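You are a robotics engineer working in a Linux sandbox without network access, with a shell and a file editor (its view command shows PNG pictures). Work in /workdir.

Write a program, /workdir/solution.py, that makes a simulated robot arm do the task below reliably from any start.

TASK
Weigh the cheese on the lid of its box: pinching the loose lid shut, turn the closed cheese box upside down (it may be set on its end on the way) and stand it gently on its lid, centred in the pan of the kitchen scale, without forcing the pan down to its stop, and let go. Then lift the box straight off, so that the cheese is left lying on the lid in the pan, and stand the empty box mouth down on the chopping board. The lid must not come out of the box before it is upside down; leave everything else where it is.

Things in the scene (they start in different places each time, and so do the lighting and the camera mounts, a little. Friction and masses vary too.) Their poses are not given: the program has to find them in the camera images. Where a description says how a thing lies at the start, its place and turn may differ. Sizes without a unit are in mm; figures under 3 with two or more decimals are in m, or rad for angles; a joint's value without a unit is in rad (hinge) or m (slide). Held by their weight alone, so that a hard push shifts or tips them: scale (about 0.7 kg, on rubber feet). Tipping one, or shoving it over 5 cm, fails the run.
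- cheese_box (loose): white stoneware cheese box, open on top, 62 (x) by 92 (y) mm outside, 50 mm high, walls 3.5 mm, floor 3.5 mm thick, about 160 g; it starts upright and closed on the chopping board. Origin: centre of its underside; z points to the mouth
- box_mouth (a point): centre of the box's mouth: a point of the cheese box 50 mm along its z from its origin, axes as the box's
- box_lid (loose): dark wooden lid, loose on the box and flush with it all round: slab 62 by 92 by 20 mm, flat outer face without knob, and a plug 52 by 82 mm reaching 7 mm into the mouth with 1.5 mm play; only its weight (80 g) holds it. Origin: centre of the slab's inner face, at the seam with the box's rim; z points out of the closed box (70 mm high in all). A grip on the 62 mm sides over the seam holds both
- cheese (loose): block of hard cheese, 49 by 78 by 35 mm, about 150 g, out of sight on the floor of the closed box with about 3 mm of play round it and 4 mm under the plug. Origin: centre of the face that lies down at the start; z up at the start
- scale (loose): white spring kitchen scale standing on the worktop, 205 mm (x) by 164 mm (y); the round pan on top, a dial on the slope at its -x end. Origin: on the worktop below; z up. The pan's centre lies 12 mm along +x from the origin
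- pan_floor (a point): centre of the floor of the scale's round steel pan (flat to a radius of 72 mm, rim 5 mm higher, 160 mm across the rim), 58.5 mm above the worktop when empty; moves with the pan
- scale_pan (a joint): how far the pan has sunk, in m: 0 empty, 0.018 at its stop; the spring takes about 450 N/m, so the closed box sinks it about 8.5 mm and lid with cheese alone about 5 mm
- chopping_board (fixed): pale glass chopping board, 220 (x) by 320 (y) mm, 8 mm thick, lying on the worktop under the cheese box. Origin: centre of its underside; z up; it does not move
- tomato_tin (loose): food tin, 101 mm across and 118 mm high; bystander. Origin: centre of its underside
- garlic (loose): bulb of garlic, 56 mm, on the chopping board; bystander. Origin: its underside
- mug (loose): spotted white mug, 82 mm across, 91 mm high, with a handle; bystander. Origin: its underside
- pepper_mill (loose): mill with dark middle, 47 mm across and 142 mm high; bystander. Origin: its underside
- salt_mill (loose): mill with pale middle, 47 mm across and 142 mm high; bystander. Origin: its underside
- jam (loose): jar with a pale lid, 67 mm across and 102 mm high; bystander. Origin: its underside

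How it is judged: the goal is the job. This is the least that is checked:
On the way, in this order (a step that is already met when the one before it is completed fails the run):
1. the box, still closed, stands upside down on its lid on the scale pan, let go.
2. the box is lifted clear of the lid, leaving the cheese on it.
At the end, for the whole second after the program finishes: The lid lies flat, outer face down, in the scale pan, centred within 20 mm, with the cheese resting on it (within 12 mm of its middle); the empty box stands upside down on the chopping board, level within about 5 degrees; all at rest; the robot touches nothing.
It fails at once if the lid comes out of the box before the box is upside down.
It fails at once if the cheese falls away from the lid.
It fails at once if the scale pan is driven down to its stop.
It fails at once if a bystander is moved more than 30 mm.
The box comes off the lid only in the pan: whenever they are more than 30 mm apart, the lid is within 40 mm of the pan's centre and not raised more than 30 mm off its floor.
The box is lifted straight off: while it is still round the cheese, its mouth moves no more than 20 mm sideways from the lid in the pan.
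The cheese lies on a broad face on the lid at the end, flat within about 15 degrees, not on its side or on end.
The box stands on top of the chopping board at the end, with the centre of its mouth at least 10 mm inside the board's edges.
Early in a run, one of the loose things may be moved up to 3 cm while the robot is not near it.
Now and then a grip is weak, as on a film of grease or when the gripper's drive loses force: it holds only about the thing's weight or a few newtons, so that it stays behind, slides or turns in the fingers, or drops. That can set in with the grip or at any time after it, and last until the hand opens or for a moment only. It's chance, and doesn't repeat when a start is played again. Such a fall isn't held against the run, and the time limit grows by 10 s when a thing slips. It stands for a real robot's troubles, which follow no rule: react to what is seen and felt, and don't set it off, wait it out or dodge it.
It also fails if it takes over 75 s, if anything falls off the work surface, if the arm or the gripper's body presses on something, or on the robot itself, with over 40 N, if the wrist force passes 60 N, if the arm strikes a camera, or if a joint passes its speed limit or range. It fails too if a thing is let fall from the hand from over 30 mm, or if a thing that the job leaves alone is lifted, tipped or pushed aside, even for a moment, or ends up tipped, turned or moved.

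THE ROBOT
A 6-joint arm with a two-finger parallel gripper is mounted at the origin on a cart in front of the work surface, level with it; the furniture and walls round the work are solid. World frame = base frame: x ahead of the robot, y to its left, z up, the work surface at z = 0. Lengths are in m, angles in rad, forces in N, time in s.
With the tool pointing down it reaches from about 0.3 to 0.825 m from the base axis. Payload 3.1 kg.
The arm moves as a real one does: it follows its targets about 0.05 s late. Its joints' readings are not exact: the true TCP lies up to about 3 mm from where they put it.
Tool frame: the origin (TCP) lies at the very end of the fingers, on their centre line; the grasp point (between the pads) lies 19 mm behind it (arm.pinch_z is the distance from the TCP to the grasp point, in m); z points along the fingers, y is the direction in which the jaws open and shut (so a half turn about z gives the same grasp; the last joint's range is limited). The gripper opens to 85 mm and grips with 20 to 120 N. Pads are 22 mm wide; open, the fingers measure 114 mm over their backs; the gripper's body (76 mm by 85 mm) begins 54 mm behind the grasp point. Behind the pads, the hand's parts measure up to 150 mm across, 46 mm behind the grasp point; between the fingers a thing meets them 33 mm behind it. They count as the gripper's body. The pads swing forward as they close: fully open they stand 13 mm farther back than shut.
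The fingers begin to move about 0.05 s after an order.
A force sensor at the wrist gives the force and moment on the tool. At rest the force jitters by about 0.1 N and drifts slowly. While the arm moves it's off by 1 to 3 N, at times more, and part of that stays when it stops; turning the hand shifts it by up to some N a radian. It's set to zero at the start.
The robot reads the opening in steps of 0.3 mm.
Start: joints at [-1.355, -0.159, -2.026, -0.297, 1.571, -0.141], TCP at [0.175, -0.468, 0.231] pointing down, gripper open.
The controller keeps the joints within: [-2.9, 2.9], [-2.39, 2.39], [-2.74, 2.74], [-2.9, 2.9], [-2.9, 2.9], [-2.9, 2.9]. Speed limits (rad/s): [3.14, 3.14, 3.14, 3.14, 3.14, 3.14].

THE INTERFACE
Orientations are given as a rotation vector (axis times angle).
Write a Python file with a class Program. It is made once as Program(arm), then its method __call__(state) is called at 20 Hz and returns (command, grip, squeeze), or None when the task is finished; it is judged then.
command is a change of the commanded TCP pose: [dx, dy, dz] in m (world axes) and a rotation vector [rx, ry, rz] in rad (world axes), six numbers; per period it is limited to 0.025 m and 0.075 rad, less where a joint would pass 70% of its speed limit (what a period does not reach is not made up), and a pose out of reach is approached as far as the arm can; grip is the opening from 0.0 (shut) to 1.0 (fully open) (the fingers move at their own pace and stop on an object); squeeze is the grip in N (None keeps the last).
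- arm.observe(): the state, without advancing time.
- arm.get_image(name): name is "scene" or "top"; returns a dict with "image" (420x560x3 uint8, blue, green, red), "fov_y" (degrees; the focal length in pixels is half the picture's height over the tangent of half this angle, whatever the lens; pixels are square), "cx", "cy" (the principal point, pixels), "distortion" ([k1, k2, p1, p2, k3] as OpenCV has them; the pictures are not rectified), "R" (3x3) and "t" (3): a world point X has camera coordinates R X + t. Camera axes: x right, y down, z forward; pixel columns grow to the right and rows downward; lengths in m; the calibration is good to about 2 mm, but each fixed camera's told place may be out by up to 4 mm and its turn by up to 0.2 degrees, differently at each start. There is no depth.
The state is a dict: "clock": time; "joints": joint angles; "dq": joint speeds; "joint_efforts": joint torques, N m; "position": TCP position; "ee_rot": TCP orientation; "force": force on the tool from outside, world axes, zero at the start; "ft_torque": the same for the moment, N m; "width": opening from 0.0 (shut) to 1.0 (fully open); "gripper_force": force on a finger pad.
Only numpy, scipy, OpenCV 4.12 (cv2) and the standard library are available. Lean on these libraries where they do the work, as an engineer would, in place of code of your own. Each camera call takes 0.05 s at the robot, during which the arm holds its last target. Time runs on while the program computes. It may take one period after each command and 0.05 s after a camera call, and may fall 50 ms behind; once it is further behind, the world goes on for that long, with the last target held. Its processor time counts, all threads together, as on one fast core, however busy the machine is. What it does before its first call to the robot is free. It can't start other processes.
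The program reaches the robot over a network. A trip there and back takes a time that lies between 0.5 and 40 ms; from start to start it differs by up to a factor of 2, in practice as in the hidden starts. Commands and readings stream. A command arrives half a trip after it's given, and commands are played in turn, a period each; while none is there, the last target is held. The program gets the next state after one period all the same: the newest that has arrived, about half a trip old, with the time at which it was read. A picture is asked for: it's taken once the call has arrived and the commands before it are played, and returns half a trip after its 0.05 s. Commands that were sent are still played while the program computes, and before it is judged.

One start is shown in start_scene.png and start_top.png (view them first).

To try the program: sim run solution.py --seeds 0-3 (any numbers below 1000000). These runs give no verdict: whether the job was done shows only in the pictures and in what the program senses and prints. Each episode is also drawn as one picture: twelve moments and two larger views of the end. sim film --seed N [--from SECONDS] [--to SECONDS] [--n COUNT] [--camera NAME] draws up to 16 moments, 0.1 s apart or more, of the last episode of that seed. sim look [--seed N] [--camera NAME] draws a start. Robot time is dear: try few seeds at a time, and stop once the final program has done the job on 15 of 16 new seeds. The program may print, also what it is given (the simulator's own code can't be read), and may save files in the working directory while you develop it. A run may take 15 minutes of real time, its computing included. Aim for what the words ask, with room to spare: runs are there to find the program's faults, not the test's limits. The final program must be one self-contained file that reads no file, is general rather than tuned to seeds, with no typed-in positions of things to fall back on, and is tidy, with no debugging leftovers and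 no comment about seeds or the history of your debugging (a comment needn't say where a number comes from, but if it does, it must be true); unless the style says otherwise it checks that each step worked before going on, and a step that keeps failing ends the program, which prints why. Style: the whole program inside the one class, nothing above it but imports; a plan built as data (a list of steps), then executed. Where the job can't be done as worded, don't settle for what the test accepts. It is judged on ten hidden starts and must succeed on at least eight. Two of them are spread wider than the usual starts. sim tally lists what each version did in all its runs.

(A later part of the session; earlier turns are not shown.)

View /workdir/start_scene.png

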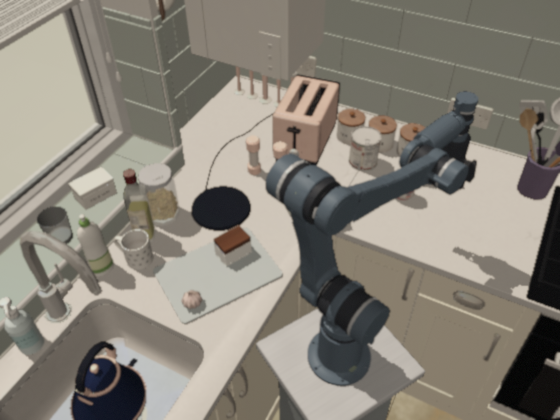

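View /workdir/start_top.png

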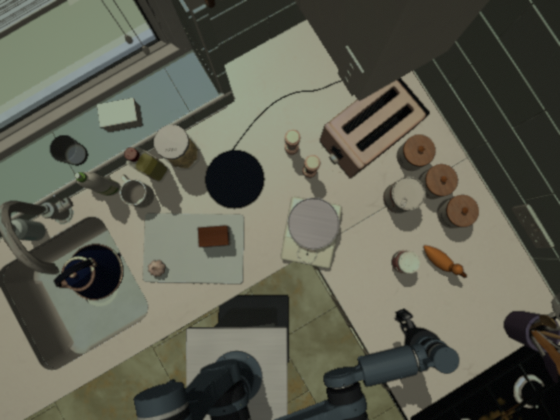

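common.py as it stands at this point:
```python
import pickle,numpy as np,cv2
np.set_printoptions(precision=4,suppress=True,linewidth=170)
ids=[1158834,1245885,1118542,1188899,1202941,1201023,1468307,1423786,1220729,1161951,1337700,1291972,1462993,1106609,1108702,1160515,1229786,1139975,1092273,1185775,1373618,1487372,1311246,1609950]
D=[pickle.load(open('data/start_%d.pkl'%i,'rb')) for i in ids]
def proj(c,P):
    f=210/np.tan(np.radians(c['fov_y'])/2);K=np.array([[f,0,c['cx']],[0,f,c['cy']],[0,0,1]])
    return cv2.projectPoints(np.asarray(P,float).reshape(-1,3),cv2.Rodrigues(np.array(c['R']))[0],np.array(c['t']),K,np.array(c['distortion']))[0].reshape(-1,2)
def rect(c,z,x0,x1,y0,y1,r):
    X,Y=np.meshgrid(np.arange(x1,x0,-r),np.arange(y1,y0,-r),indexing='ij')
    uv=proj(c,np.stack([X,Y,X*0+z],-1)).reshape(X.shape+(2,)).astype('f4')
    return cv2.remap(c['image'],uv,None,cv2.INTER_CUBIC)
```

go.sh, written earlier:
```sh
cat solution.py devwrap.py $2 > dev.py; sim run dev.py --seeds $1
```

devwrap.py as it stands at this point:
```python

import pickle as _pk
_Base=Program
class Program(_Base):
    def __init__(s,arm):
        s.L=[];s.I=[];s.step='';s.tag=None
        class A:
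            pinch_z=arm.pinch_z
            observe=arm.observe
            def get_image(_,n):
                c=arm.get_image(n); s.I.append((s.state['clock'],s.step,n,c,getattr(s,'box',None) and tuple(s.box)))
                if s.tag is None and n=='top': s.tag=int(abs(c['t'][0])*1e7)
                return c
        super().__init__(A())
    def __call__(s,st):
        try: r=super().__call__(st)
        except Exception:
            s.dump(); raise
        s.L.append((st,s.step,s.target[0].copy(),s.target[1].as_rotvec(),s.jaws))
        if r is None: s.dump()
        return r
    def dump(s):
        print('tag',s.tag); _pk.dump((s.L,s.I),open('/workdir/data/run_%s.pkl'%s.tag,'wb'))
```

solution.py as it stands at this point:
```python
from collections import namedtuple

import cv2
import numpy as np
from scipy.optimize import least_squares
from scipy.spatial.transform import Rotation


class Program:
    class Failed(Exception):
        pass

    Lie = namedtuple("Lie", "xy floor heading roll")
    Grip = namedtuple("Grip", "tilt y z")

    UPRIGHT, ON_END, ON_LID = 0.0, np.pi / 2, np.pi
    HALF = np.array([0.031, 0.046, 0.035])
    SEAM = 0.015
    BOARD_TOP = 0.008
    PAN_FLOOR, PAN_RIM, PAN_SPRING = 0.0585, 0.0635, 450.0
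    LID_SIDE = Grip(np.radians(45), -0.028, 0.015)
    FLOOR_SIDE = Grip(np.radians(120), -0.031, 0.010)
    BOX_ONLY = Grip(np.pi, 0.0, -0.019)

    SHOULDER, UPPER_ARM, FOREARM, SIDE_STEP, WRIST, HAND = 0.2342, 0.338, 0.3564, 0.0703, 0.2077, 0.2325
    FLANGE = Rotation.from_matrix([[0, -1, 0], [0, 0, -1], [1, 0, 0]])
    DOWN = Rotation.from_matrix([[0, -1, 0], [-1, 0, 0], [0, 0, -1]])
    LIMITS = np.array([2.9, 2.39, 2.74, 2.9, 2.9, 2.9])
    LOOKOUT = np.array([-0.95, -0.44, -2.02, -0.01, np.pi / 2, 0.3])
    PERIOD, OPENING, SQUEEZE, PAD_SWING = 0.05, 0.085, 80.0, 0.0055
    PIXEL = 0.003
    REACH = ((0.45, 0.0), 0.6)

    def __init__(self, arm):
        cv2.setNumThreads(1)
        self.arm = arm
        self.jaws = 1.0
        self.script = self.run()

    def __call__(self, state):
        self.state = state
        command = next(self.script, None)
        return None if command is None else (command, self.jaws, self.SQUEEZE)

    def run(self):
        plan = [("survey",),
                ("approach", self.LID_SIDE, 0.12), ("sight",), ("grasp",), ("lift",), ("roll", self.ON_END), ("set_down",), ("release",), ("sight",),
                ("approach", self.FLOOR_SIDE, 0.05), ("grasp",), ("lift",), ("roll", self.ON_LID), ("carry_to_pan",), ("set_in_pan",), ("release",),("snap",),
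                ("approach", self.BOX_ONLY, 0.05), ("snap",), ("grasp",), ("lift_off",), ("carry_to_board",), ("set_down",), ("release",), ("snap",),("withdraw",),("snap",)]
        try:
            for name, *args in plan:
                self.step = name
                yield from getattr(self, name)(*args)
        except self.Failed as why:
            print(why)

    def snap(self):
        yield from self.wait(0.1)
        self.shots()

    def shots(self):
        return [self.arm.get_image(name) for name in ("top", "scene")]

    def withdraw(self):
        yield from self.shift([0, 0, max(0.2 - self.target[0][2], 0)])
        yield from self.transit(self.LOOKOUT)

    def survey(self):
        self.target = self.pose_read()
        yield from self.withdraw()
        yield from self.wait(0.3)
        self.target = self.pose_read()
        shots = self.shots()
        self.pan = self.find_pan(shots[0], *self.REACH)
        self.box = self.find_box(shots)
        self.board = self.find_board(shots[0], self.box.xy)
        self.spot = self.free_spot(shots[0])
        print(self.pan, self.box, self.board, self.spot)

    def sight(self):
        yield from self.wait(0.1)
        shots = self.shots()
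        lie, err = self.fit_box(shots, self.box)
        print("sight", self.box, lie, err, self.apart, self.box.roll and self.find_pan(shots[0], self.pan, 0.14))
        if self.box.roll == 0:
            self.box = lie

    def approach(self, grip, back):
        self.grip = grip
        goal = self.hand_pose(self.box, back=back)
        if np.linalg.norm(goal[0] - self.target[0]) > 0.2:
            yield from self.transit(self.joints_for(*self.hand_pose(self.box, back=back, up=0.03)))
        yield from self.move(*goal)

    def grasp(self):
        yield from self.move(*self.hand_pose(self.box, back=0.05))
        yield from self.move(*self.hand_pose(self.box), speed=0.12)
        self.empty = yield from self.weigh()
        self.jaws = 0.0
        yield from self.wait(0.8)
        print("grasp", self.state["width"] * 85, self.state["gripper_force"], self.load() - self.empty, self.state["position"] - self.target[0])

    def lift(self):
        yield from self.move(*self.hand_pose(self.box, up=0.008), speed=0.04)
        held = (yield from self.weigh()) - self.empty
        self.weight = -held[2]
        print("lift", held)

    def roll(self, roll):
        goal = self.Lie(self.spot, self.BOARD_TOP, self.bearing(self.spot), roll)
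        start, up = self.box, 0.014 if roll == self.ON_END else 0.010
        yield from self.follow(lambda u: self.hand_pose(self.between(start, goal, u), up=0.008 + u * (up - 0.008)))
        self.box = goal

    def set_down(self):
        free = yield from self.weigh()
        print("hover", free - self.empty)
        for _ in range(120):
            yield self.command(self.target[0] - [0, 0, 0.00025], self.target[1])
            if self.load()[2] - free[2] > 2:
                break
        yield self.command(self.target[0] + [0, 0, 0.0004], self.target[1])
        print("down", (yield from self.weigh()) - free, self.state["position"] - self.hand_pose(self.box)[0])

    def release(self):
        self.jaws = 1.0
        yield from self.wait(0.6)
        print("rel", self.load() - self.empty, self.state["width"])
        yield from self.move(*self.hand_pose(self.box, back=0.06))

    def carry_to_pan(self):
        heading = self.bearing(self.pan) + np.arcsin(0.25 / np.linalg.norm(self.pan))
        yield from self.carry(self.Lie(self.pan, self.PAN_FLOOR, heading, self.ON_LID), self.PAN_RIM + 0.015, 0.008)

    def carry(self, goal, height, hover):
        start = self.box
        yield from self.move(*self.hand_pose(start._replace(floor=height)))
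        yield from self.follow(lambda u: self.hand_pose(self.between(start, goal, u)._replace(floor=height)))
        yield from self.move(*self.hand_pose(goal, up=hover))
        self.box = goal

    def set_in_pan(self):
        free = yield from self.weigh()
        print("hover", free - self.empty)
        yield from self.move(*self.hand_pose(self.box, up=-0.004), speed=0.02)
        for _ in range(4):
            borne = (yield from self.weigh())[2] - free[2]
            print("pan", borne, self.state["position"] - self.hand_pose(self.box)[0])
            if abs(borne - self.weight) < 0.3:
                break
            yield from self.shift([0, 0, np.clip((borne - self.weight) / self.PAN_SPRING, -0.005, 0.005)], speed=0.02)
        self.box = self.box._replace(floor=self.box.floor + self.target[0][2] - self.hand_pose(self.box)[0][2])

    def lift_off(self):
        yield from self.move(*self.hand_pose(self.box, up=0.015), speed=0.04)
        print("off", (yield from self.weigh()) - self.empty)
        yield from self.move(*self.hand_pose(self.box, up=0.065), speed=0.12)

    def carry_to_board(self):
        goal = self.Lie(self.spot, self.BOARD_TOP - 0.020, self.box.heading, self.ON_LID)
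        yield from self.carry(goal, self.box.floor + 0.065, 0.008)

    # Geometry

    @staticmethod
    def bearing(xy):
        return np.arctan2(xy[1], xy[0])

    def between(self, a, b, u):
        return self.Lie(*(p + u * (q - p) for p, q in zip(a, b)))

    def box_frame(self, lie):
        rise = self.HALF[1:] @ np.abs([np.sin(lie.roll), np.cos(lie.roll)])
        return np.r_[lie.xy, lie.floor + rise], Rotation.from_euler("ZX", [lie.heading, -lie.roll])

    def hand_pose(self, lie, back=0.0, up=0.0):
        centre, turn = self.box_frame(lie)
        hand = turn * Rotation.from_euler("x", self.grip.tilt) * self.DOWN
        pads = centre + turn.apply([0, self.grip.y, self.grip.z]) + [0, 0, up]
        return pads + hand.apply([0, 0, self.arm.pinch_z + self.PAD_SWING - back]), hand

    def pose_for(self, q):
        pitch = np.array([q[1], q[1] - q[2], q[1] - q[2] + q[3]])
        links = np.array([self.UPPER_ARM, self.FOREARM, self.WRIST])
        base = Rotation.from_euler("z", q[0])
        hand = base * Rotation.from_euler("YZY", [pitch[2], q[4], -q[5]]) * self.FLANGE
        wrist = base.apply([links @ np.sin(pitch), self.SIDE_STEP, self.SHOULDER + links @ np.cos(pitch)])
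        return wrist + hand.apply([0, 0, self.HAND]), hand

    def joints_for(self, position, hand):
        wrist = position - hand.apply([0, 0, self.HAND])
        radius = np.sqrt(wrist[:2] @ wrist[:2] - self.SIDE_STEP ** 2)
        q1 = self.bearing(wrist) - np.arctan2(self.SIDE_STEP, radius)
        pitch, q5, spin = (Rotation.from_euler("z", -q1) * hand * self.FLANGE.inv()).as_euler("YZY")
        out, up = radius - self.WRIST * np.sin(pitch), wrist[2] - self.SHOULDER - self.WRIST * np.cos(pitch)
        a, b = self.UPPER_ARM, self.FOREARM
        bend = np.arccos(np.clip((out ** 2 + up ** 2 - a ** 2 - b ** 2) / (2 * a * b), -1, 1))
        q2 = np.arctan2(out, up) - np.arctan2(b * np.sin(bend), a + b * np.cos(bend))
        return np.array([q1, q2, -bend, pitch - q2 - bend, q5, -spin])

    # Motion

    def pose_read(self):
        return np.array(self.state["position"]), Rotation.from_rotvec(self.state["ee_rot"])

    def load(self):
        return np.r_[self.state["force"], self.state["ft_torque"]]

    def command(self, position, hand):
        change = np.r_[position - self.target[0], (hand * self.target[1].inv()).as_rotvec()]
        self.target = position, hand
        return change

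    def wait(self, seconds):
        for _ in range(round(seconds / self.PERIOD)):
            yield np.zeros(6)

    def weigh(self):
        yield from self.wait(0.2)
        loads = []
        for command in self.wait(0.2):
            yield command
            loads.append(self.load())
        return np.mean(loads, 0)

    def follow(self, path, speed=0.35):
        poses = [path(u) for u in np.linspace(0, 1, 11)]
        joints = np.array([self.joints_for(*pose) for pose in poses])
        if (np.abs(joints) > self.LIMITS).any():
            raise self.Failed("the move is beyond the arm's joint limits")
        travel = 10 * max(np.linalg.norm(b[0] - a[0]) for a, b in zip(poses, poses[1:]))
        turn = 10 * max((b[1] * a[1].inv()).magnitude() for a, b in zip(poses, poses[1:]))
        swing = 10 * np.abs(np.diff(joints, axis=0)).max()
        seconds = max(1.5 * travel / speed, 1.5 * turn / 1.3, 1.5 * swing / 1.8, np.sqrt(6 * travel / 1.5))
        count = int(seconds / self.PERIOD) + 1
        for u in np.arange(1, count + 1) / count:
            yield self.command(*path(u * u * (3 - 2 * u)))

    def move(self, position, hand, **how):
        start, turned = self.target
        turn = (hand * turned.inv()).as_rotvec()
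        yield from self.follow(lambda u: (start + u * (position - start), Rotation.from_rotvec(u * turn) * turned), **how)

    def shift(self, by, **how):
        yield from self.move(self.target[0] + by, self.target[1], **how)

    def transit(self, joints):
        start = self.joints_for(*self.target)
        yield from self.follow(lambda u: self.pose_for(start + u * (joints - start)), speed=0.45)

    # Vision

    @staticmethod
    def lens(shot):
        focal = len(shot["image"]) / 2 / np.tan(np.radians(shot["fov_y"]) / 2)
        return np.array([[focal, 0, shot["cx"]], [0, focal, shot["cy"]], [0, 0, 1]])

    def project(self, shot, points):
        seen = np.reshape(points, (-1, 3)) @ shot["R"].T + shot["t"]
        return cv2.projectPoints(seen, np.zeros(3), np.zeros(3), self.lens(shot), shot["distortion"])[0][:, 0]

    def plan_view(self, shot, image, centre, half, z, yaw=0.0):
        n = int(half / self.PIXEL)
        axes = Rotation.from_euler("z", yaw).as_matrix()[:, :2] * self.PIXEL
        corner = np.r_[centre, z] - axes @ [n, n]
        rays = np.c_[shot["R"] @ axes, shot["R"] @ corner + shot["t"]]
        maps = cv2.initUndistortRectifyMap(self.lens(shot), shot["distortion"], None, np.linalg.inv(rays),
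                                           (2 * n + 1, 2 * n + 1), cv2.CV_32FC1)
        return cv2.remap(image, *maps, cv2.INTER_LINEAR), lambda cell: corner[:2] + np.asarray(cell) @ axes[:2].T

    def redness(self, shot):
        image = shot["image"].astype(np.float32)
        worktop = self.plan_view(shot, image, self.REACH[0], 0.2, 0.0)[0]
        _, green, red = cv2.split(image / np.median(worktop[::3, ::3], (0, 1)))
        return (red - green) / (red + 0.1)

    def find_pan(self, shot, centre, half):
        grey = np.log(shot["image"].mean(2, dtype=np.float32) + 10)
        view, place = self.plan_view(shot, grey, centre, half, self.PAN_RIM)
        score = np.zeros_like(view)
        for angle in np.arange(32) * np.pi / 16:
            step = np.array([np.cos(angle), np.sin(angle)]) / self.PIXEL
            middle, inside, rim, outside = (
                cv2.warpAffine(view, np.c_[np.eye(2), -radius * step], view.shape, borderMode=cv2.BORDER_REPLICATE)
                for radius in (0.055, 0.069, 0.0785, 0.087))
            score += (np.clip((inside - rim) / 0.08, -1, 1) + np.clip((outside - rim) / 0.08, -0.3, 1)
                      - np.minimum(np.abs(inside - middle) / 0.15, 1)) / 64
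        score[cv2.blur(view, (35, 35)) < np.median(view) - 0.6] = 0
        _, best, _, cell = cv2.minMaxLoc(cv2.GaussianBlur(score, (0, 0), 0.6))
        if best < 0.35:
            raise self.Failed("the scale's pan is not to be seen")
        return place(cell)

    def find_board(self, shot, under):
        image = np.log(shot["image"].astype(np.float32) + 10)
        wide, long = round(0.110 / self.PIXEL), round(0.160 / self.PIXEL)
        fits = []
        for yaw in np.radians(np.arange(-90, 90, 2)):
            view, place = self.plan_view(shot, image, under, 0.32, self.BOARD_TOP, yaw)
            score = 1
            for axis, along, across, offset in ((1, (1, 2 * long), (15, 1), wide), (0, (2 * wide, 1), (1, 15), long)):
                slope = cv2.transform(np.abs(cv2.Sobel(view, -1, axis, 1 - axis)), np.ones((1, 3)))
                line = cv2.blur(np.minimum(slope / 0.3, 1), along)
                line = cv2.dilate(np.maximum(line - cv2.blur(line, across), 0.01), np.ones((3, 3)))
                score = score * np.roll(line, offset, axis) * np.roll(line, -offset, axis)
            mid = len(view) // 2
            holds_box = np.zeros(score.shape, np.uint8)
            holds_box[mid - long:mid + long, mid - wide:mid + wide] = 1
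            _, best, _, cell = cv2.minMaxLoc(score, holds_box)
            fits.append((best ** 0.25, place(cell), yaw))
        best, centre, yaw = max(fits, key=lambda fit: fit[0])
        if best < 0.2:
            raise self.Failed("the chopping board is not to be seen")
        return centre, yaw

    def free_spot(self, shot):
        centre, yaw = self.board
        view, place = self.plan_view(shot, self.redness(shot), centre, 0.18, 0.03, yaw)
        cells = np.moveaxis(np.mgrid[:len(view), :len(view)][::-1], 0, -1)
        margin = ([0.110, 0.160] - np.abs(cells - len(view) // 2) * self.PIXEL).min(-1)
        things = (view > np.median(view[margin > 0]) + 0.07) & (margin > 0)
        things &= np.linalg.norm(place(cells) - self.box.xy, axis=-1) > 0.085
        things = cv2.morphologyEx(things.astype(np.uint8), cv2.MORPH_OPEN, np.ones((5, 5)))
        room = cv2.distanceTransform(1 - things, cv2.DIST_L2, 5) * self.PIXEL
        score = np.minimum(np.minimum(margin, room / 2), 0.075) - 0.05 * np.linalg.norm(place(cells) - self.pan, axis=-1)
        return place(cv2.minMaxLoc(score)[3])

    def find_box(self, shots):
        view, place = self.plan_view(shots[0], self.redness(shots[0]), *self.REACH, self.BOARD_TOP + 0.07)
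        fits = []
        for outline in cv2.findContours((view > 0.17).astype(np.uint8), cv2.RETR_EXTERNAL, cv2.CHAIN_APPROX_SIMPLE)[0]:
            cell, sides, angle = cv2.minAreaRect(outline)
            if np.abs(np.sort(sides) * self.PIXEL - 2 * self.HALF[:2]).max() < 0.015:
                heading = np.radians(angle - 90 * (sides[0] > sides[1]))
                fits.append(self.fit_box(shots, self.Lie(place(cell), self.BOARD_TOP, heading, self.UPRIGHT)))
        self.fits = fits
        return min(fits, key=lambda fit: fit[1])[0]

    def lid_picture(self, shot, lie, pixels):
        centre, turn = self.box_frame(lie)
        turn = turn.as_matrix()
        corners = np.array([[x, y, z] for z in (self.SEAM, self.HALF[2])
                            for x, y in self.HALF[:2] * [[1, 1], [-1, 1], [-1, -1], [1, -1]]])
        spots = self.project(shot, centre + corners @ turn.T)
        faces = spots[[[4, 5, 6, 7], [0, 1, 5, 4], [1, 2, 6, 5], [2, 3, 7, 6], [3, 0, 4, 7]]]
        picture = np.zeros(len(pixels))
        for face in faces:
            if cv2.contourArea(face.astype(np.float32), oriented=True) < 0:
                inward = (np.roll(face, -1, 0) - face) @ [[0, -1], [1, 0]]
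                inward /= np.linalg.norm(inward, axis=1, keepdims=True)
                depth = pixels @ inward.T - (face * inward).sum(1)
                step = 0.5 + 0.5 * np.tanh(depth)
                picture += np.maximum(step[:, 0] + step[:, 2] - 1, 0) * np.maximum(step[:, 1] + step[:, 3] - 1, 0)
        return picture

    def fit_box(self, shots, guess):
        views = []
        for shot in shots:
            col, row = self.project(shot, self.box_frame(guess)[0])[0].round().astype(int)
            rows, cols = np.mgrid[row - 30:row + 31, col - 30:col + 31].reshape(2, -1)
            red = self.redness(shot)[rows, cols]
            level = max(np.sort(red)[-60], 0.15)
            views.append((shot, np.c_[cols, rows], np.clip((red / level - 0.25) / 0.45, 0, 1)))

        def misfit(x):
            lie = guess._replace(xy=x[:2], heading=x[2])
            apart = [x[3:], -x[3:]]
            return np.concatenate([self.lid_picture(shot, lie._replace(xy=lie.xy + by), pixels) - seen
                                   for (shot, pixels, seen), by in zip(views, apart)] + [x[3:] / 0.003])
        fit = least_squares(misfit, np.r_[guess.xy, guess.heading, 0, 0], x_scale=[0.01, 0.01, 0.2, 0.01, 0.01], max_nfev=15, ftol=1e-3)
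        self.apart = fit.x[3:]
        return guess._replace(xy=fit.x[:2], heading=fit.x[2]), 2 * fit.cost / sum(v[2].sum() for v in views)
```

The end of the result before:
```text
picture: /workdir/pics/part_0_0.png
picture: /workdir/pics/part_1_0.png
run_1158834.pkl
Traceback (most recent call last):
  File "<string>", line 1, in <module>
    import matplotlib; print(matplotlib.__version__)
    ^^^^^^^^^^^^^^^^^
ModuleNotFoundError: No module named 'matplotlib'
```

```bash
cd /workdir; sim film --seed 0 --from 13.5 --to 19.5 --n 16 --camera top
```

View /workdir/pics/part_0_0.png

View /workdir/pics/part_2_0.png

```text
picture: /workdir/pics/part_2_0.png
```

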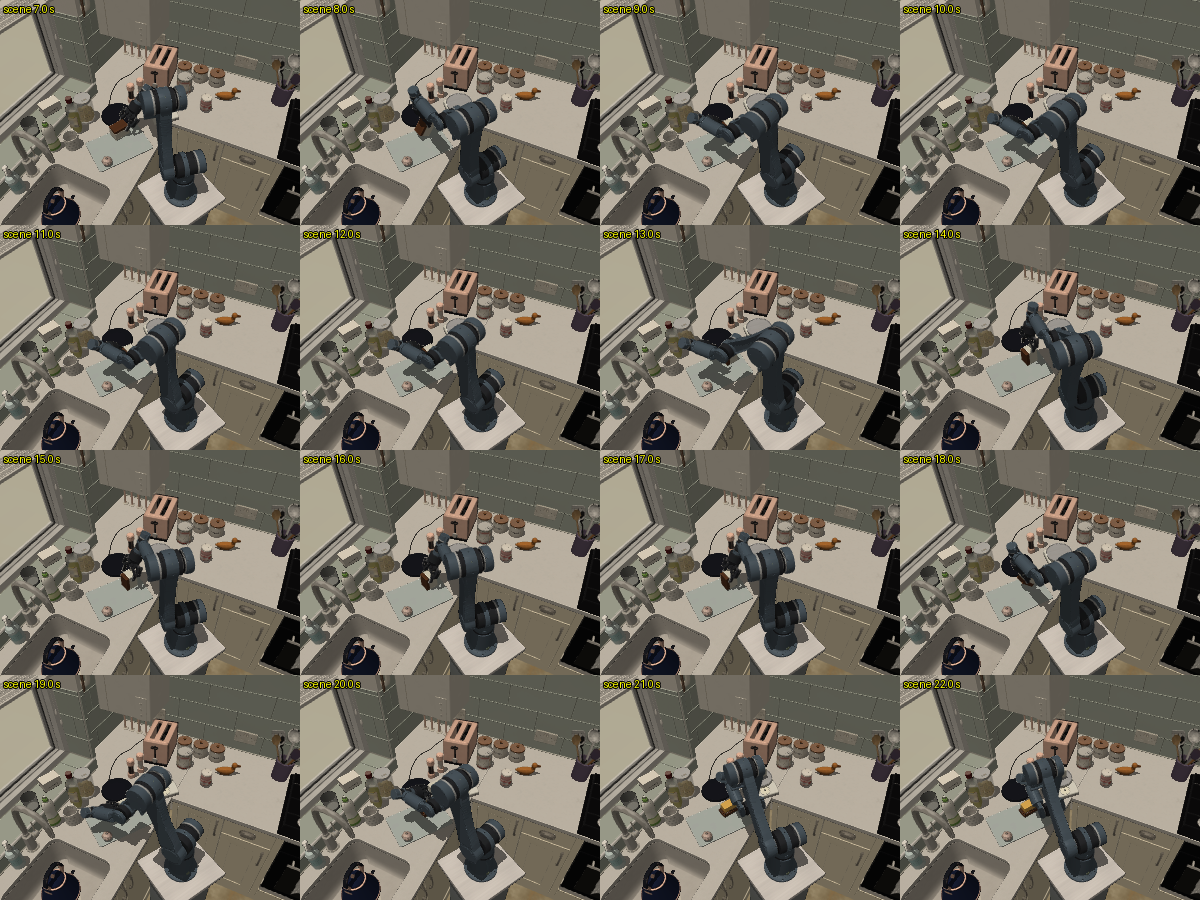

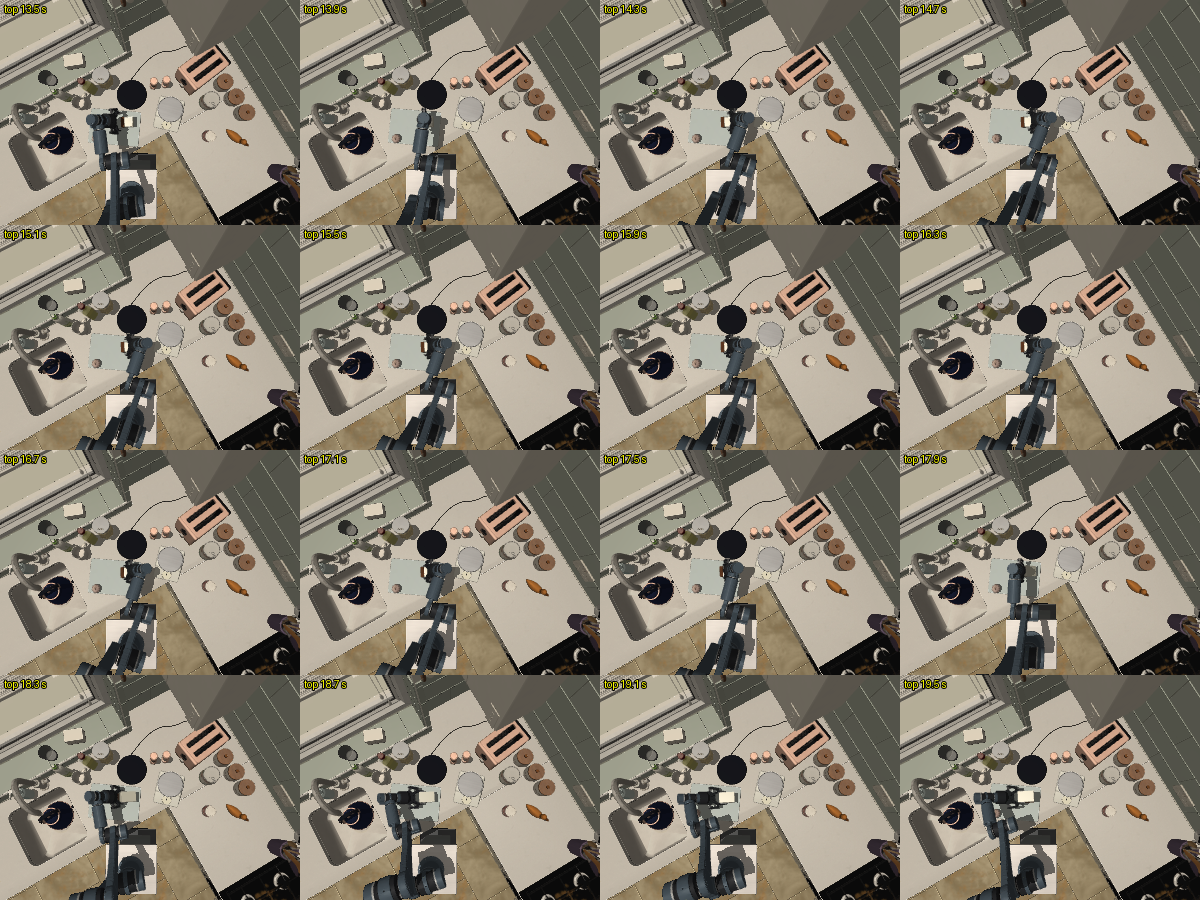

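```bash
cd /workdir; cat > devwrap.py <<'E'

import pickle as _pk
np.set_printoptions(precision=4,suppress=True,linewidth=170)
_Base=Program
class Program(_Base):
    def __init__(s,arm):
        s.Q=[];s.step='';s.f=None
        class A:
            pinch_z=arm.pinch_z
            observe=arm.observe
            def get_image(_,n):
                c=arm.get_image(n); s.Q.append(('I',s.state['clock'],s.step,n,c,getattr(s,'box',None) and tuple(s.box)))
                if s.f is None and n=='top':
                    import glob
                    tag='%d_%d'%(abs(c['t'][0])*1e7,len(glob.glob('/workdir/data/run_*'))); print('tag',tag); s.f=open('/workdir/data/run_%s.pkl'%tag,'wb')
                return c
        super().__init__(A())
    def __call__(s,st):
        r=super().__call__(st)
        s.Q.append(('L',st,s.step,s.target[0].copy(),s.target[1].as_rotvec(),s.jaws))
        if s.f:
            for q in s.Q: _pk.dump(q,s.f)
            s.Q=[]; s.f.flush()
        return r
E
cat >> common.py <<'E'
def load(tag):
    import glob
    f=open(glob.glob('data/run_*%s.pkl'%tag)[0],'rb');L=[];I=[]
    while True:
        try: q=pickle.load(f)
        except Exception: break
        (L if q[0]=='L' else I).append(q[1:])
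    return L,I
E
cat > exp1.py <<'E'
class Program(Program):
    FLOOR_SIDE=Program.Grip(np.radians(112),-0.031,0.016)
    def tests(s):
        s.box=s.box._replace(floor=s.box.floor)
        for phi,z,sq in [(112,.015,30),(112,.012,80),(112,.012,30),(112,.012,120),(112,.009,80),(112,.009,30),(120,.013,80),(120,.013,30),(120,.010,80),(120,.010,30),(112,.006,80),(112,.006,30)]:
            s.grip=s.Grip(np.radians(phi),-.031,z); s.SQUEEZE=float(sq); s.step='test'
            yield from s.move(*s.hand_pose(s.box),speed=.1)
            e=yield from s.weigh()
            s.jaws=0; yield from s.wait(.6)
            yield from s.move(*s.hand_pose(s.box,up=.011),speed=.05)
            print(phi,z,sq,(yield from s.weigh())-e,s.state['width']*85,s.state['gripper_force'])
            yield from s.move(*s.hand_pose(s.box),speed=.04)
            s.jaws=1; yield from s.wait(.4)
    def repan(s):
        s.pan=s.find_pan(s.shots()[0],s.pan,.14); yield from ()
    def run(s):
        plan = [("survey",),
                ("approach", s.LID_SIDE, 0.12), ("sight",), ("grasp",), ("lift",), ("roll", s.ON_END), ("set_down",), ("release",), ("repan",),
                ("approach", s.FLOOR_SIDE, 0.05), ("snap",),("grasp",), ("lift",), ("roll", s.ON_LID), ("carry_to_pan",), ("set_in_pan",), ("release",),("snap",),("tests",),("release",),("withdraw",),("snap",)]
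        for name, *args in plan:
            s.step = name
            yield from getattr(s, name)(*args)
E
sh go.sh 0 exp1.py
```

```text
seed 0: ran (65.31 s, 0.36 s of it while the program computed)
  peaks (forces smoothed over 0.04 s; joint_speed as a share of its limit): {'wrist_N': 6.68, 'joint_speed': 0.58}
  printed:
    tag 1158834_1
    [ 0.525 -0.222] Lie(xy=array([0.4832, 0.0673]), floor=0.008, heading=np.float64(0.0716496691677642), roll=0.0) (array([0.4201, 0.1108]), np.float64(-0.06981317007977318)) [0.4472 0.0247]
    sight Lie(xy=array([0.4832, 0.0673]), floor=0.008, heading=np.float64(0.0716496691677642), roll=0.0) Lie(xy=array([0.4829, 0.0675]), floor=0.008, heading=np.float64(0.07047923021811697), roll=0.0) 0.0732797079306929 [0.0028 0.0004] 0.0
    grasp 60.8655737704918 87.50036984682083 [-0.1814  0.2368  1.9408  0.1541  0.0496  0.0064] [-0.0004 -0.0011  0.0009]
    lift [-0.2125  0.3776 -4.0606 -0.6206 -0.0461  0.0157]
    hover [-0.2067  0.0423 -4.7374  1.5163  0.0967  0.0054]
    down [-0.2956  0.0468  2.8527 -0.3223 -0.0543 -0.0221] [-0.0003 -0.0016  0.0057]
    rel [ 0.1905  0.2008 -1.0123  0.9629  0.0635  0.0196] 0.9983606557377049
    grasp 60.8655737704918 89.11467432975769 [-0.1221  0.1875  1.5931  0.0727  0.0868  0.0095] [-0.0004 -0.0017  0.0007]
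    lift [ 0.5012 -0.08   -3.7837 -0.1559 -0.0219  0.0087]
    hover [ 0.3427 -0.0548 -4.2815  1.6508  0.0411  0.0122]
    pan 5.425471252211729 [-0.0006 -0.0018 -0.0029]
    pan 2.223599844456113 [-0.0007 -0.0017 -0.0005]
    pan 4.951192560127047 [-0.0008 -0.0018 -0.0029]
    pan 2.73301474694958 [-0.0005 -0.0018 -0.0014]
    rel [ 0.1991 -0.3086 -0.6563  0.8741  0.0157  0.0193] 0.9983606557377049
    112 0.015 30 [-0.2527  0.11   -4.2359  0.7466  0.0291 -0.0079] 61.15819672131148 39.960232973098755
    112 0.012 80 [ 0.203  -0.0006 -3.7581  0.6593  0.0106  0.0021] 60.8655737704918 91.45237158034945
    112 0.012 30 [-0.0447  0.1476 -4.1457  0.7533  0.0136 -0.0051] 61.15819672131148 41.3275133818388
    112 0.012 120 [ 0.1805 -0.3759 -4.1718  0.763   0.0146 -0.005 ] 60.28032786885246 129.94601011276245
    112 0.009 80 [-0.1236 -0.1221 -4.0313  0.77   -0.0058  0.0045] 60.8655737704918 90.74982715897931
    112 0.009 30 [ 0.353   0.1114 -3.4288  0.5857 -0.0077  0.0311] 61.15819672131148 41.745922677218914
    120 0.013 80 [ 0.2793 -0.3524 -3.1305  0.613   0.0084  0.0113] 60.57295081967213 90.82593217492104
    120 0.013 30 [-0.0305 -0.1007 -4.0626  0.7243  0.0005  0.0012] 61.15819672131148 39.72725607454777
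    120 0.01 80 [-0.1409  0.0815 -4.237   0.7351  0.0005  0.0038] 60.57295081967213 89.96658638119698
    120 0.01 30 [-0.0233  0.1724 -3.8685  0.7241  0.0154 -0.0003] 61.15819672131148 40.085178315639496
    112 0.006 80 [ 0.5114  0.0114 -3.0509  0.5686 -0.0084  0.0509] 60.57295081967213 91.13057590060635
    112 0.006 30 [-0.0115  0.0938 -1.5776  0.2927  0.0041  0.0007] 61.15819672131148 40.769948959350586
    rel [-0.112  -0.1462 -0.8671  0.9058  0.0404  0.0024] 0.9983606557377049
seed 0 drawn, picture: /workdir/pics/film_29_0.png
1 run
```

```bash
cd /workdir; python3 -c "
from common import *
L,I=load('_1')
n=0
for st,step,p,r,j in L:
    if step in('set_in_pan',) or (step=='release' and st['clock']>20 and n<15) or (step=='test' and n<110):
        n+=step!='set_in_pan'
        print(step,round(st['clock'],2),round(st['position'][2]*1e3,1),st['force'].round(2),st['ft_torque'].round(3),round(st['width']*85,1))
"; sim film --seed 0 --from 20 --to 27 --n 4 --camera top;  sim look --camera side
```

```text
set_in_pan 21.58 79.3 [-0.46  0.17 -5.25] [1.474 0.023 0.018] 60.9
set_in_pan 21.63 76.6 [ 0.15 -0.15 -5.56] [ 1.524  0.032 -0.016] 60.9
set_in_pan 21.68 76.1 [-0.02 -0.11 -5.19] [ 1.454  0.039 -0.02 ] 60.9
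set_in_pan 21.73 76.6 [ 0.26 -0.32 -4.11] [ 1.378  0.019 -0.001] 60.9
set_in_pan 21.78 76.7 [ 0.55  0.17 -4.34] [1.411 0.019 0.019] 60.9
set_in_pan 21.83 76.6 [ 0.63  0.05 -4.38] [1.428 0.017 0.011] 60.9
set_in_pan 21.88 76.7 [ 0.23 -0.36 -3.93] [1.382 0.04  0.001] 60.9
set_in_pan 21.93 76.6 [ 0.23 -0.23 -3.92] [ 1.406  0.029 -0.01 ] 60.9
set_in_pan 21.98 76.7 [-0.01 -0.3  -4.1 ] [1.382 0.017 0.001] 60.9
set_in_pan 22.03 76.6 [ 0.06 -0.18 -4.2 ] [1.407 0.035 0.014] 60.9
set_in_pan 22.08 76.7 [ 0.17 -0.39 -4.02] [1.377 0.018 0.007] 60.9
set_in_pan 22.13 76.7 [ 0.47 -0.24 -4.55] [1.474 0.019 0.05 ] 60.9
set_in_pan 22.18 76.5 [ 0.3  -0.21 -4.58] [1.404 0.022 0.022] 60.9
set_in_pan 22.23 76.0 [-0.24 -0.43 -3.89] [1.387 0.03  0.005] 60.9
set_in_pan 22.28 75.3 [ 0.08 -0.26 -4.35] [ 1.386  0.032 -0.012] 60.9
set_in_pan 22.33 74.5 [ 0.61  0.08 -4.12] [ 1.405  0.034 -0.013] 60.9
set_in_pan 22.38 73.8 [-0.06  0.16 -3.64] [ 1.242  0.015 -0.024] 60.9
set_in_pan 22.43 73.1 [ 0.03  0.35 -2.74] [ 1.13   0.005 -0.05 ] 60.9
set_in_pan 22.48 72.2 [-0.55 -0.32 -2.18] [ 1.066  0.001 -0.073] 60.9
set_in_pan 22.53 71.3 [-0.2   0.17 -1.99] [ 0.987 -0.007 -0.069] 60.9
set_in_pan 22.58 70.4 [-0.55  0.08 -1.51] [ 0.944 -0.016 -0.072] 60.9
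set_in_pan 22.63 69.5 [-0.73 -0.35 -1.27] [ 0.88  -0.02  -0.034] 60.9
set_in_pan 22.68 68.7 [-0.33 -0.21 -0.81] [ 0.842 -0.026 -0.038] 60.9
set_in_pan 22.73 67.9 [-0.39  0.21 -0.23] [ 0.787 -0.051  0.005] 60.9
set_in_pan 22.78 67.1 [ 0.04 -0.09 -0.86] [ 0.752 -0.037  0.026] 60.9
set_in_pan 22.83 66.5 [ 0.76  0.46 -0.34] [ 0.74  -0.066  0.071] 60.9
set_in_pan 22.88 66.0 [ 0.75  0.33 -0.2 ] [ 0.689 -0.114  0.121] 60.9
set_in_pan 22.93 65.6 [ 0.62  0.38 -0.07] [ 0.685 -0.106  0.146] 60.9
set_in_pan 22.98 65.5 [0.42 0.11 0.52] [ 0.605 -0.079  0.042] 60.9
set_in_pan 23.03 65.5 [0.51 0.05 0.95] [ 0.543 -0.055  0.079] 60.9
set_in_pan 23.08 65.5 [0.59 0.03 0.86] [ 0.535 -0.086  0.079] 60.9
set_in_pan 23.13 65.5 [ 0.78 -0.09  1.06] [ 0.532 -0.076  0.082] 60.9
set_in_pan 23.18 65.5 [ 0.54 -0.07  1.17] [ 0.487 -0.09   0.103] 60.9
set_in_pan 23.23 65.5 [ 0.77 -0.15  1.37] [ 0.474 -0.093  0.096] 60.9
set_in_pan 23.28 65.5 [ 0.79 -0.18  1.39] [ 0.479 -0.094  0.109] 60.9
set_in_pan 23.33 65.5 [0.89 0.   1.43] [ 0.446 -0.162  0.134] 60.9
set_in_pan 23.38 65.5 [ 1.01 -0.17  1.43] [ 0.447 -0.166  0.129] 60.9
set_in_pan 23.43 65.5 [ 1.   -0.1   1.52] [ 0.434 -0.176  0.129] 60.9
set_in_pan 23.48 65.5 [ 1.09 -0.15  1.4 ] [ 0.441 -0.168  0.137] 60.9
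set_in_pan 23.53 65.5 [0.63 0.   1.58] [ 0.387 -0.15   0.075] 60.9
set_in_pan 23.58 65.5 [ 0.02  0.06 -0.58] [ 0.762 -0.029 -0.121] 60.9
set_in_pan 23.63 65.8 [ 0.82 -0.98 -1.45] [ 0.778 -0.108  0.051] 60.9
set_in_pan 23.68 66.3 [-0.2  -0.9  -1.05] [ 0.793 -0.098  0.07 ] 60.9
set_in_pan 23.73 66.7 [ 0.61 -0.86 -1.13] [ 0.79  -0.126  0.134] 60.9
set_in_pan 23.78 66.9 [ 1.05 -0.51 -1.07] [ 0.815 -0.117  0.12 ] 60.9
set_in_pan 23.83 67.2 [ 0.99 -0.7  -1.47] [ 0.826 -0.124  0.108] 60.9
set_in_pan 23.88 67.4 [ 0.75 -0.6  -1.76] [ 0.86  -0.116  0.091] 60.9
set_in_pan 23.93 67.6 [ 0.91 -0.69 -1.94] [ 0.858 -0.096  0.099] 60.9
set_in_pan 23.98 67.8 [ 0.59 -0.68 -1.68] [ 0.868 -0.096  0.085] 60.9
set_in_pan 24.03 67.9 [ 0.36 -0.69 -2.06] [ 0.867 -0.086  0.08 ] 60.9
set_in_pan 24.08 68.0 [ 0.51 -0.55 -2.  ] [ 0.906 -0.088  0.072] 60.9
set_in_pan 24.13 68.0 [ 0.63 -0.47 -1.91] [ 0.858 -0.114  0.079] 60.9
set_in_pan 24.18 68.1 [ 0.39 -0.49 -1.81] [ 0.859 -0.078  0.06 ] 60.9
set_in_pan 24.23 68.0 [ 0.49 -0.5  -1.79] [ 0.884 -0.098  0.047] 60.9
set_in_pan 24.28 68.0 [ 1.25 -0.31 -0.59] [ 0.747 -0.129  0.13 ] 60.9
set_in_pan 24.33 67.1 [ 0.86 -0.95  0.6 ] [ 0.534 -0.197  0.174] 60.9
set_in_pan 24.38 66.4 [ 0.66 -0.68 -0.81] [ 0.666 -0.157  0.113] 60.9
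set_in_pan 24.43 66.1 [-0.14 -0.36 -0.25] [ 0.699 -0.082 -0.049] 60.9
set_in_pan 24.48 65.9 [-0.78 -0.04 -0.57] [ 0.69  -0.019 -0.138] 60.9
set_in_pan 24.53 65.7 [-0.79 -0.31 -0.08] [ 0.693 -0.031 -0.146] 60.9
set_in_pan 24.58 65.5 [-0.77  0.08  0.42] [ 0.616 -0.044 -0.156] 60.9
set_in_pan 24.63 65.5 [-0.9   0.17  0.42] [ 0.558 -0.022 -0.167] 60.9
set_in_pan 24.68 65.5 [-1.15  0.23  1.12] [ 0.494 -0.018 -0.186] 60.9
set_in_pan 24.73 65.5 [-1.41 -0.04  1.51] [ 0.441 -0.025 -0.209] 60.9
set_in_pan 24.78 65.5 [-1.41  0.15  1.84] [ 0.371 -0.024 -0.218] 60.9
set_in_pan 24.83 65.5 [-1.21  0.26  1.72] [ 0.383 -0.025 -0.206] 60.9
set_in_pan 24.88 65.5 [-0.97  0.17  1.79] [ 0.402 -0.026 -0.194] 60.9
set_in_pan 24.93 65.5 [-1.16  0.17  1.62] [ 0.427 -0.046 -0.189] 60.9
set_in_pan 24.98 65.5 [-0.98 -0.43 -0.47] [ 0.707 -0.017 -0.161] 60.9
set_in_pan 25.03 65.7 [-0.74 -0.27 -1.01] [ 0.736 -0.02  -0.171] 60.9
set_in_pan 25.08 65.9 [-0.73 -0.09 -1.23] [ 0.774 -0.007 -0.156] 60.9
set_in_pan 25.13 66.1 [-0.73 -0.31 -1.21] [ 0.801 -0.009 -0.152] 60.9
set_in_pan 25.18 66.4 [ 0.23 -1.01 -1.34] [ 0.777 -0.12   0.036] 60.9
set_in_pan 25.23 66.7 [ 0.9  -1.18 -1.29] [ 0.794 -0.14   0.106] 60.9
set_in_pan 25.28 66.9 [ 0.69 -0.88 -1.24] [ 0.818 -0.116  0.123] 60.9
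set_in_pan 25.33 67.1 [ 0.47 -0.53 -1.54] [ 0.826 -0.11   0.116] 60.9
set_in_pan 25.38 67.2 [ 0.52 -0.46 -1.7 ] [ 0.822 -0.114  0.104] 60.9
set_in_pan 25.43 67.2 [ 0.77 -0.39 -1.27] [ 0.813 -0.134  0.116] 60.9
set_in_pan 25.48 67.2 [ 0.61 -0.3  -1.29] [ 0.826 -0.114  0.096] 60.9
release 25.53 67.2 [ 0.57 -0.39 -1.19] [ 0.799 -0.119  0.122] 60.9
release 25.58 67.2 [ 0.83 -0.36 -1.5 ] [ 0.812 -0.128  0.111] 60.9
release 25.63 67.3 [-0.18 -0.64 -0.47] [ 0.655  0.024 -0.023] 63.2
release 25.68 67.5 [ 0.06 -0.33 -0.05] [0.611 0.028 0.02 ] 69.9
release 25.73 66.8 [-0.63 -0.02 -0.12] [0.661 0.003 0.015] 76.7
release 25.78 66.3 [ 0.2  -0.08 -0.25] [ 0.635  0.012 -0.004] 83.1
release 25.83 65.9 [ 0.16 -0.42  0.05] [0.632 0.016 0.013] 84.9
release 25.88 65.7 [ 0.11 -0.39 -0.25] [ 0.646  0.004 -0.022] 84.9
release 25.93 65.4 [ 0.22 -0.47 -0.26] [0.647 0.015 0.   ] 84.9
release 25.98 65.2 [-0.02 -0.31 -0.06] [ 0.639  0.021 -0.004] 84.9
release 26.03 65.1 [ 0.25 -0.55 -0.16] [0.656 0.022 0.016] 84.9
release 26.08 65.2 [-0.03 -0.45  0.13] [0.634 0.001 0.01 ] 84.9
release 26.13 65.2 [ 0.12 -0.46 -0.46] [0.623 0.    0.008] 84.9
release 26.18 65.2 [ 0.21 -0.51 -0.33] [ 0.624  0.028 -0.005] 84.9
release 26.23 65.4 [-0.43 -1.41  1.  ] [ 0.533  0.015 -0.013] 84.9
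test 26.73 87.6 [-0.01 -1.13 -0.2 ] [ 0.622  0.019 -0.013] 84.9
test 26.94 86.8 [-0.08 -0.11 -0.52] [0.655 0.022 0.005] 84.9
test 26.99 86.8 [-0.21 -0.44 -0.51] [0.643 0.029 0.026] 84.9
test 27.04 87.3 [-0.22 -0.61 -0.41] [0.693 0.017 0.008] 84.9
test 27.09 88.1 [ 0.64 -0.41 -0.  ] [ 0.601  0.039 -0.002] 84.9
test 27.14 86.9 [ 0.47 -0.12 -1.12] [0.707 0.03  0.001] 84.9
test 27.19 86.1 [-0.7  -0.39  0.78] [ 0.656  0.009 -0.001] 84.9
test 27.24 84.8 [ 0.19  0.   -0.72] [0.64  0.018 0.024] 84.9
test 27.29 83.2 [ 0.51  0.04 -1.52] [0.664 0.023 0.004] 84.9
test 27.34 81.5 [ 0.26  0.86 -0.59] [ 0.65   0.017 -0.009] 84.9
test 27.39 79.7 [-0.18 -0.17 -1.12] [0.655 0.005 0.003] 84.9
test 27.44 77.9 [ 0.02 -0.6  -0.28] [ 0.629  0.014 -0.013] 84.9
test 27.49 76.0 [0.01 0.47 0.78] [ 0.652  0.009 -0.006] 84.9
test 27.54 74.3 [ 0.82 -0.32 -0.66] [ 0.635  0.02  -0.005] 84.9
test 27.59 72.7 [-0.13  0.68 -0.02] [0.622 0.014 0.002] 84.9
test 27.64 71.3 [-0.49 -0.06  0.37] [0.642 0.002 0.001] 84.9
test 27.69 70.0 [ 0.01 -0.64 -1.15] [0.638 0.016 0.007] 84.9
test 27.74 69.0 [-0.19 -0.55 -0.02] [0.636 0.002 0.002] 84.9
test 27.79 68.1 [ 0.22  0.26 -0.02] [0.635 0.03  0.004] 84.9
test 27.84 67.5 [-0.53 -0.58 -0.07] [0.65  0.016 0.005] 84.9
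test 27.89 67.3 [ 0.21 -1.63 -0.55] [ 0.622  0.02  -0.02 ] 84.9
test 27.94 67.2 [-0.32 -1.   -0.38] [0.655 0.021 0.005] 84.9
test 27.99 67.0 [ 0.09 -0.27 -0.44] [ 0.631  0.033 -0.007] 84.9
test 28.04 66.9 [ 0.37 -0.5   0.18] [ 0.654 -0.002 -0.002] 84.9
test 28.09 66.7 [ 0.54 -0.26 -0.61] [ 0.666  0.012 -0.   ] 84.9
test 28.14 66.6 [ 0.36  0.38 -0.64] [0.665 0.016 0.023] 84.9
test 28.19 66.5 [-0.15 -0.64 -0.34] [0.659 0.005 0.01 ] 84.9
test 28.24 66.5 [-0.11 -0.6  -0.6 ] [0.664 0.03  0.008] 84.9
test 28.29 66.4 [-0.02 -0.23 -0.41] [0.659 0.03  0.013] 82.5
test 28.34 66.4 [-0.06 -0.18 -0.37] [ 0.645  0.024 -0.002] 76.1
test 28.39 66.4 [ 0.04 -0.39 -0.48] [0.66  0.015 0.003] 69.4
test 28.44 66.4 [-2.93  2.53 -0.85] [ 0.824  0.183 -0.465] 62.3
test 28.49 66.4 [ 0.26 -0.11  0.58] [ 0.461 -0.031  0.032] 61.2
test 28.54 66.5 [-0.26 -0.2   0.21] [ 0.549  0.049 -0.126] 61.2
test 28.59 66.5 [-0.31 -0.15  0.32] [ 0.518  0.025 -0.068] 61.2
test 28.64 66.4 [-0.48 -0.17  0.38] [ 0.528  0.019 -0.111] 61.2
test 28.69 66.4 [-0.35 -0.23  0.42] [ 0.538  0.014 -0.085] 61.2
test 28.74 66.4 [-0.37 -0.29  0.41] [ 0.53   0.025 -0.082] 61.2
test 28.79 66.4 [-0.58 -0.23  0.86] [ 0.436  0.06  -0.154] 61.2
test 28.84 66.4 [-0.67 -0.07  0.94] [ 0.419  0.05  -0.153] 61.2
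test 28.89 66.4 [-0.64 -0.24  0.97] [ 0.424  0.091 -0.186] 61.2
test 28.94 66.4 [-0.83 -0.29  0.18] [ 0.495  0.095 -0.214] 61.2
test 28.99 67.3 [ 0.51 -0.45 -2.95] [ 1.037  0.109 -0.06 ] 61.2
test 29.04 69.3 [ 0.35 -0.44 -3.83] [1.269 0.045 0.01 ] 61.2
test 29.09 71.4 [ 0.88 -0.4  -4.53] [ 1.44   0.024 -0.004] 61.2
test 29.14 73.7 [ 0.92 -0.9  -3.98] [1.407 0.037 0.007] 61.2
test 29.19 75.3 [ 0.15 -0.98 -3.8 ] [1.366 0.031 0.019] 61.2
test 29.24 75.9 [ 0.1  -0.68 -4.37] [1.375 0.036 0.01 ] 61.2
test 29.29 75.9 [ 0.05 -0.69 -4.64] [ 1.41   0.041 -0.005] 61.2
test 29.34 76.0 [ 0.15 -0.11 -4.36] [1.409 0.038 0.007] 61.2
test 29.39 76.2 [-0.05 -0.11 -4.71] [1.41  0.036 0.013] 61.2
test 29.44 76.3 [ 0.09 -0.33 -4.42] [ 1.414  0.036 -0.011] 61.2
test 29.49 76.4 [ 0.07 -0.13 -4.53] [1.415 0.041 0.002] 61.2
test 29.54 76.5 [-0.01 -0.01 -4.7 ] [ 1.393  0.035 -0.004] 61.2
test 29.59 76.6 [-0.18 -0.1  -4.66] [1.428 0.026 0.004] 61.2
test 29.64 76.8 [ 0.06 -0.2  -4.94] [ 1.41   0.035 -0.015] 61.2
test 29.69 76.8 [ 0.05 -0.41 -4.86] [1.401 0.047 0.007] 61.2
test 29.74 76.7 [ 0.92 -0.1  -3.09] [1.236 0.031 0.037] 61.2
test 29.79 74.7 [ 0.29  1.09 -3.88] [ 1.125 -0.081  0.103] 61.2
test 29.84 73.4 [-0.22  0.3  -2.26] [ 0.967 -0.003 -0.059] 61.2
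test 29.89 71.9 [-0.12  0.39 -1.45] [ 0.816  0.016 -0.121] 61.2
test 29.94 70.3 [-0.44  0.73 -0.66] [ 0.744  0.088 -0.136] 61.2
test 29.99 68.8 [-0.58  0.83 -0.61] [ 0.692  0.117 -0.154] 61.2
test 30.04 67.8 [-0.76 -0.28 -0.44] [ 0.727  0.051 -0.154] 61.2
test 30.09 67.3 [ 0.17 -0.65 -0.32] [0.647 0.024 0.015] 63.8
test 30.14 67.3 [ 0.11 -0.42  0.03] [ 0.63   0.014 -0.01 ] 70.5
test 30.19 67.2 [ 0.16 -0.55 -0.16] [ 0.639  0.006 -0.002] 77.3
test 30.24 67.1 [ 0.34 -0.35 -0.47] [0.639 0.008 0.007] 83.7
test 30.29 67.0 [ 0.34 -0.1  -0.35] [0.632 0.021 0.02 ] 84.9
test 30.34 66.9 [ 0.31 -0.45 -0.38] [0.627 0.014 0.004] 84.9
test 30.39 66.8 [ 0.37 -0.34 -0.44] [ 0.634 -0.006  0.008] 84.9
test 30.44 66.7 [ 0.38 -0.62 -0.29] [0.642 0.023 0.011] 84.9
test 30.49 66.7 [ 0.41 -0.15 -0.14] [0.647 0.015 0.005] 84.9
test 30.54 66.8 [ 0.38 -0.51 -0.78] [0.67  0.004 0.006] 84.9
test 30.59 67.7 [ 0.91 -0.69 -0.57] [0.651 0.012 0.012] 84.9
test 30.64 68.6 [ 0.17 -0.41 -0.15] [0.616 0.014 0.018] 84.9
test 30.69 68.5 [-0.08 -0.2  -0.49] [ 0.656  0.001 -0.004] 84.9
test 30.74 68.5 [-0.28  0.06 -0.18] [0.616 0.007 0.008] 84.9
test 30.79 68.5 [ 0.   -0.08 -0.23] [ 0.635  0.003 -0.002] 84.9
test 30.84 68.7 [ 0.28 -0.2  -0.3 ] [0.642 0.008 0.023] 84.9
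test 30.89 68.9 [-0.02 -0.39 -0.19] [ 0.638 -0.001 -0.005] 84.9
test 30.94 69.0 [-0.04 -0.62  0.08] [0.647 0.015 0.008] 84.9
test 30.99 69.1 [ 0.13 -0.36 -0.05] [ 0.646  0.024 -0.006] 84.9
test 31.04 69.2 [ 0.17 -0.49 -0.47] [0.629 0.021 0.015] 82.5
test 31.09 69.3 [ 0.27 -0.52 -0.49] [0.639 0.016 0.012] 76.1
test 31.14 69.3 [ 0.13 -0.3  -0.23] [0.652 0.022 0.012] 69.4
test 31.19 69.3 [ 0.23 -0.41 -0.35] [0.664 0.003 0.004] 62.3
test 31.24 69.5 [0.18 0.19 0.19] [ 0.615  0.003 -0.014] 60.9
test 31.29 69.5 [ 0.2   0.06 -0.17] [ 0.62   0.009 -0.011] 60.9
test 31.34 69.5 [ 0.18 -0.42  0.13] [ 0.602 -0.     0.002] 60.9
test 31.39 69.5 [ 0.36 -0.56  0.1 ] [0.583 0.038 0.042] 60.9
test 31.44 69.5 [ 0.42 -0.51  0.1 ] [0.582 0.037 0.022] 60.9
test 31.49 69.4 [ 0.6  -0.84 -0.57] [ 0.672 -0.034  0.096] 61.5
test 31.54 69.5 [ 0.25 -0.69 -0.28] [0.642 0.042 0.002] 61.7
test 31.59 69.4 [ 0.39 -0.43 -0.08] [ 0.62  -0.012  0.086] 61.7
picture: /workdir/pics/part_3_0.png
refused: cameras: scene, top
```

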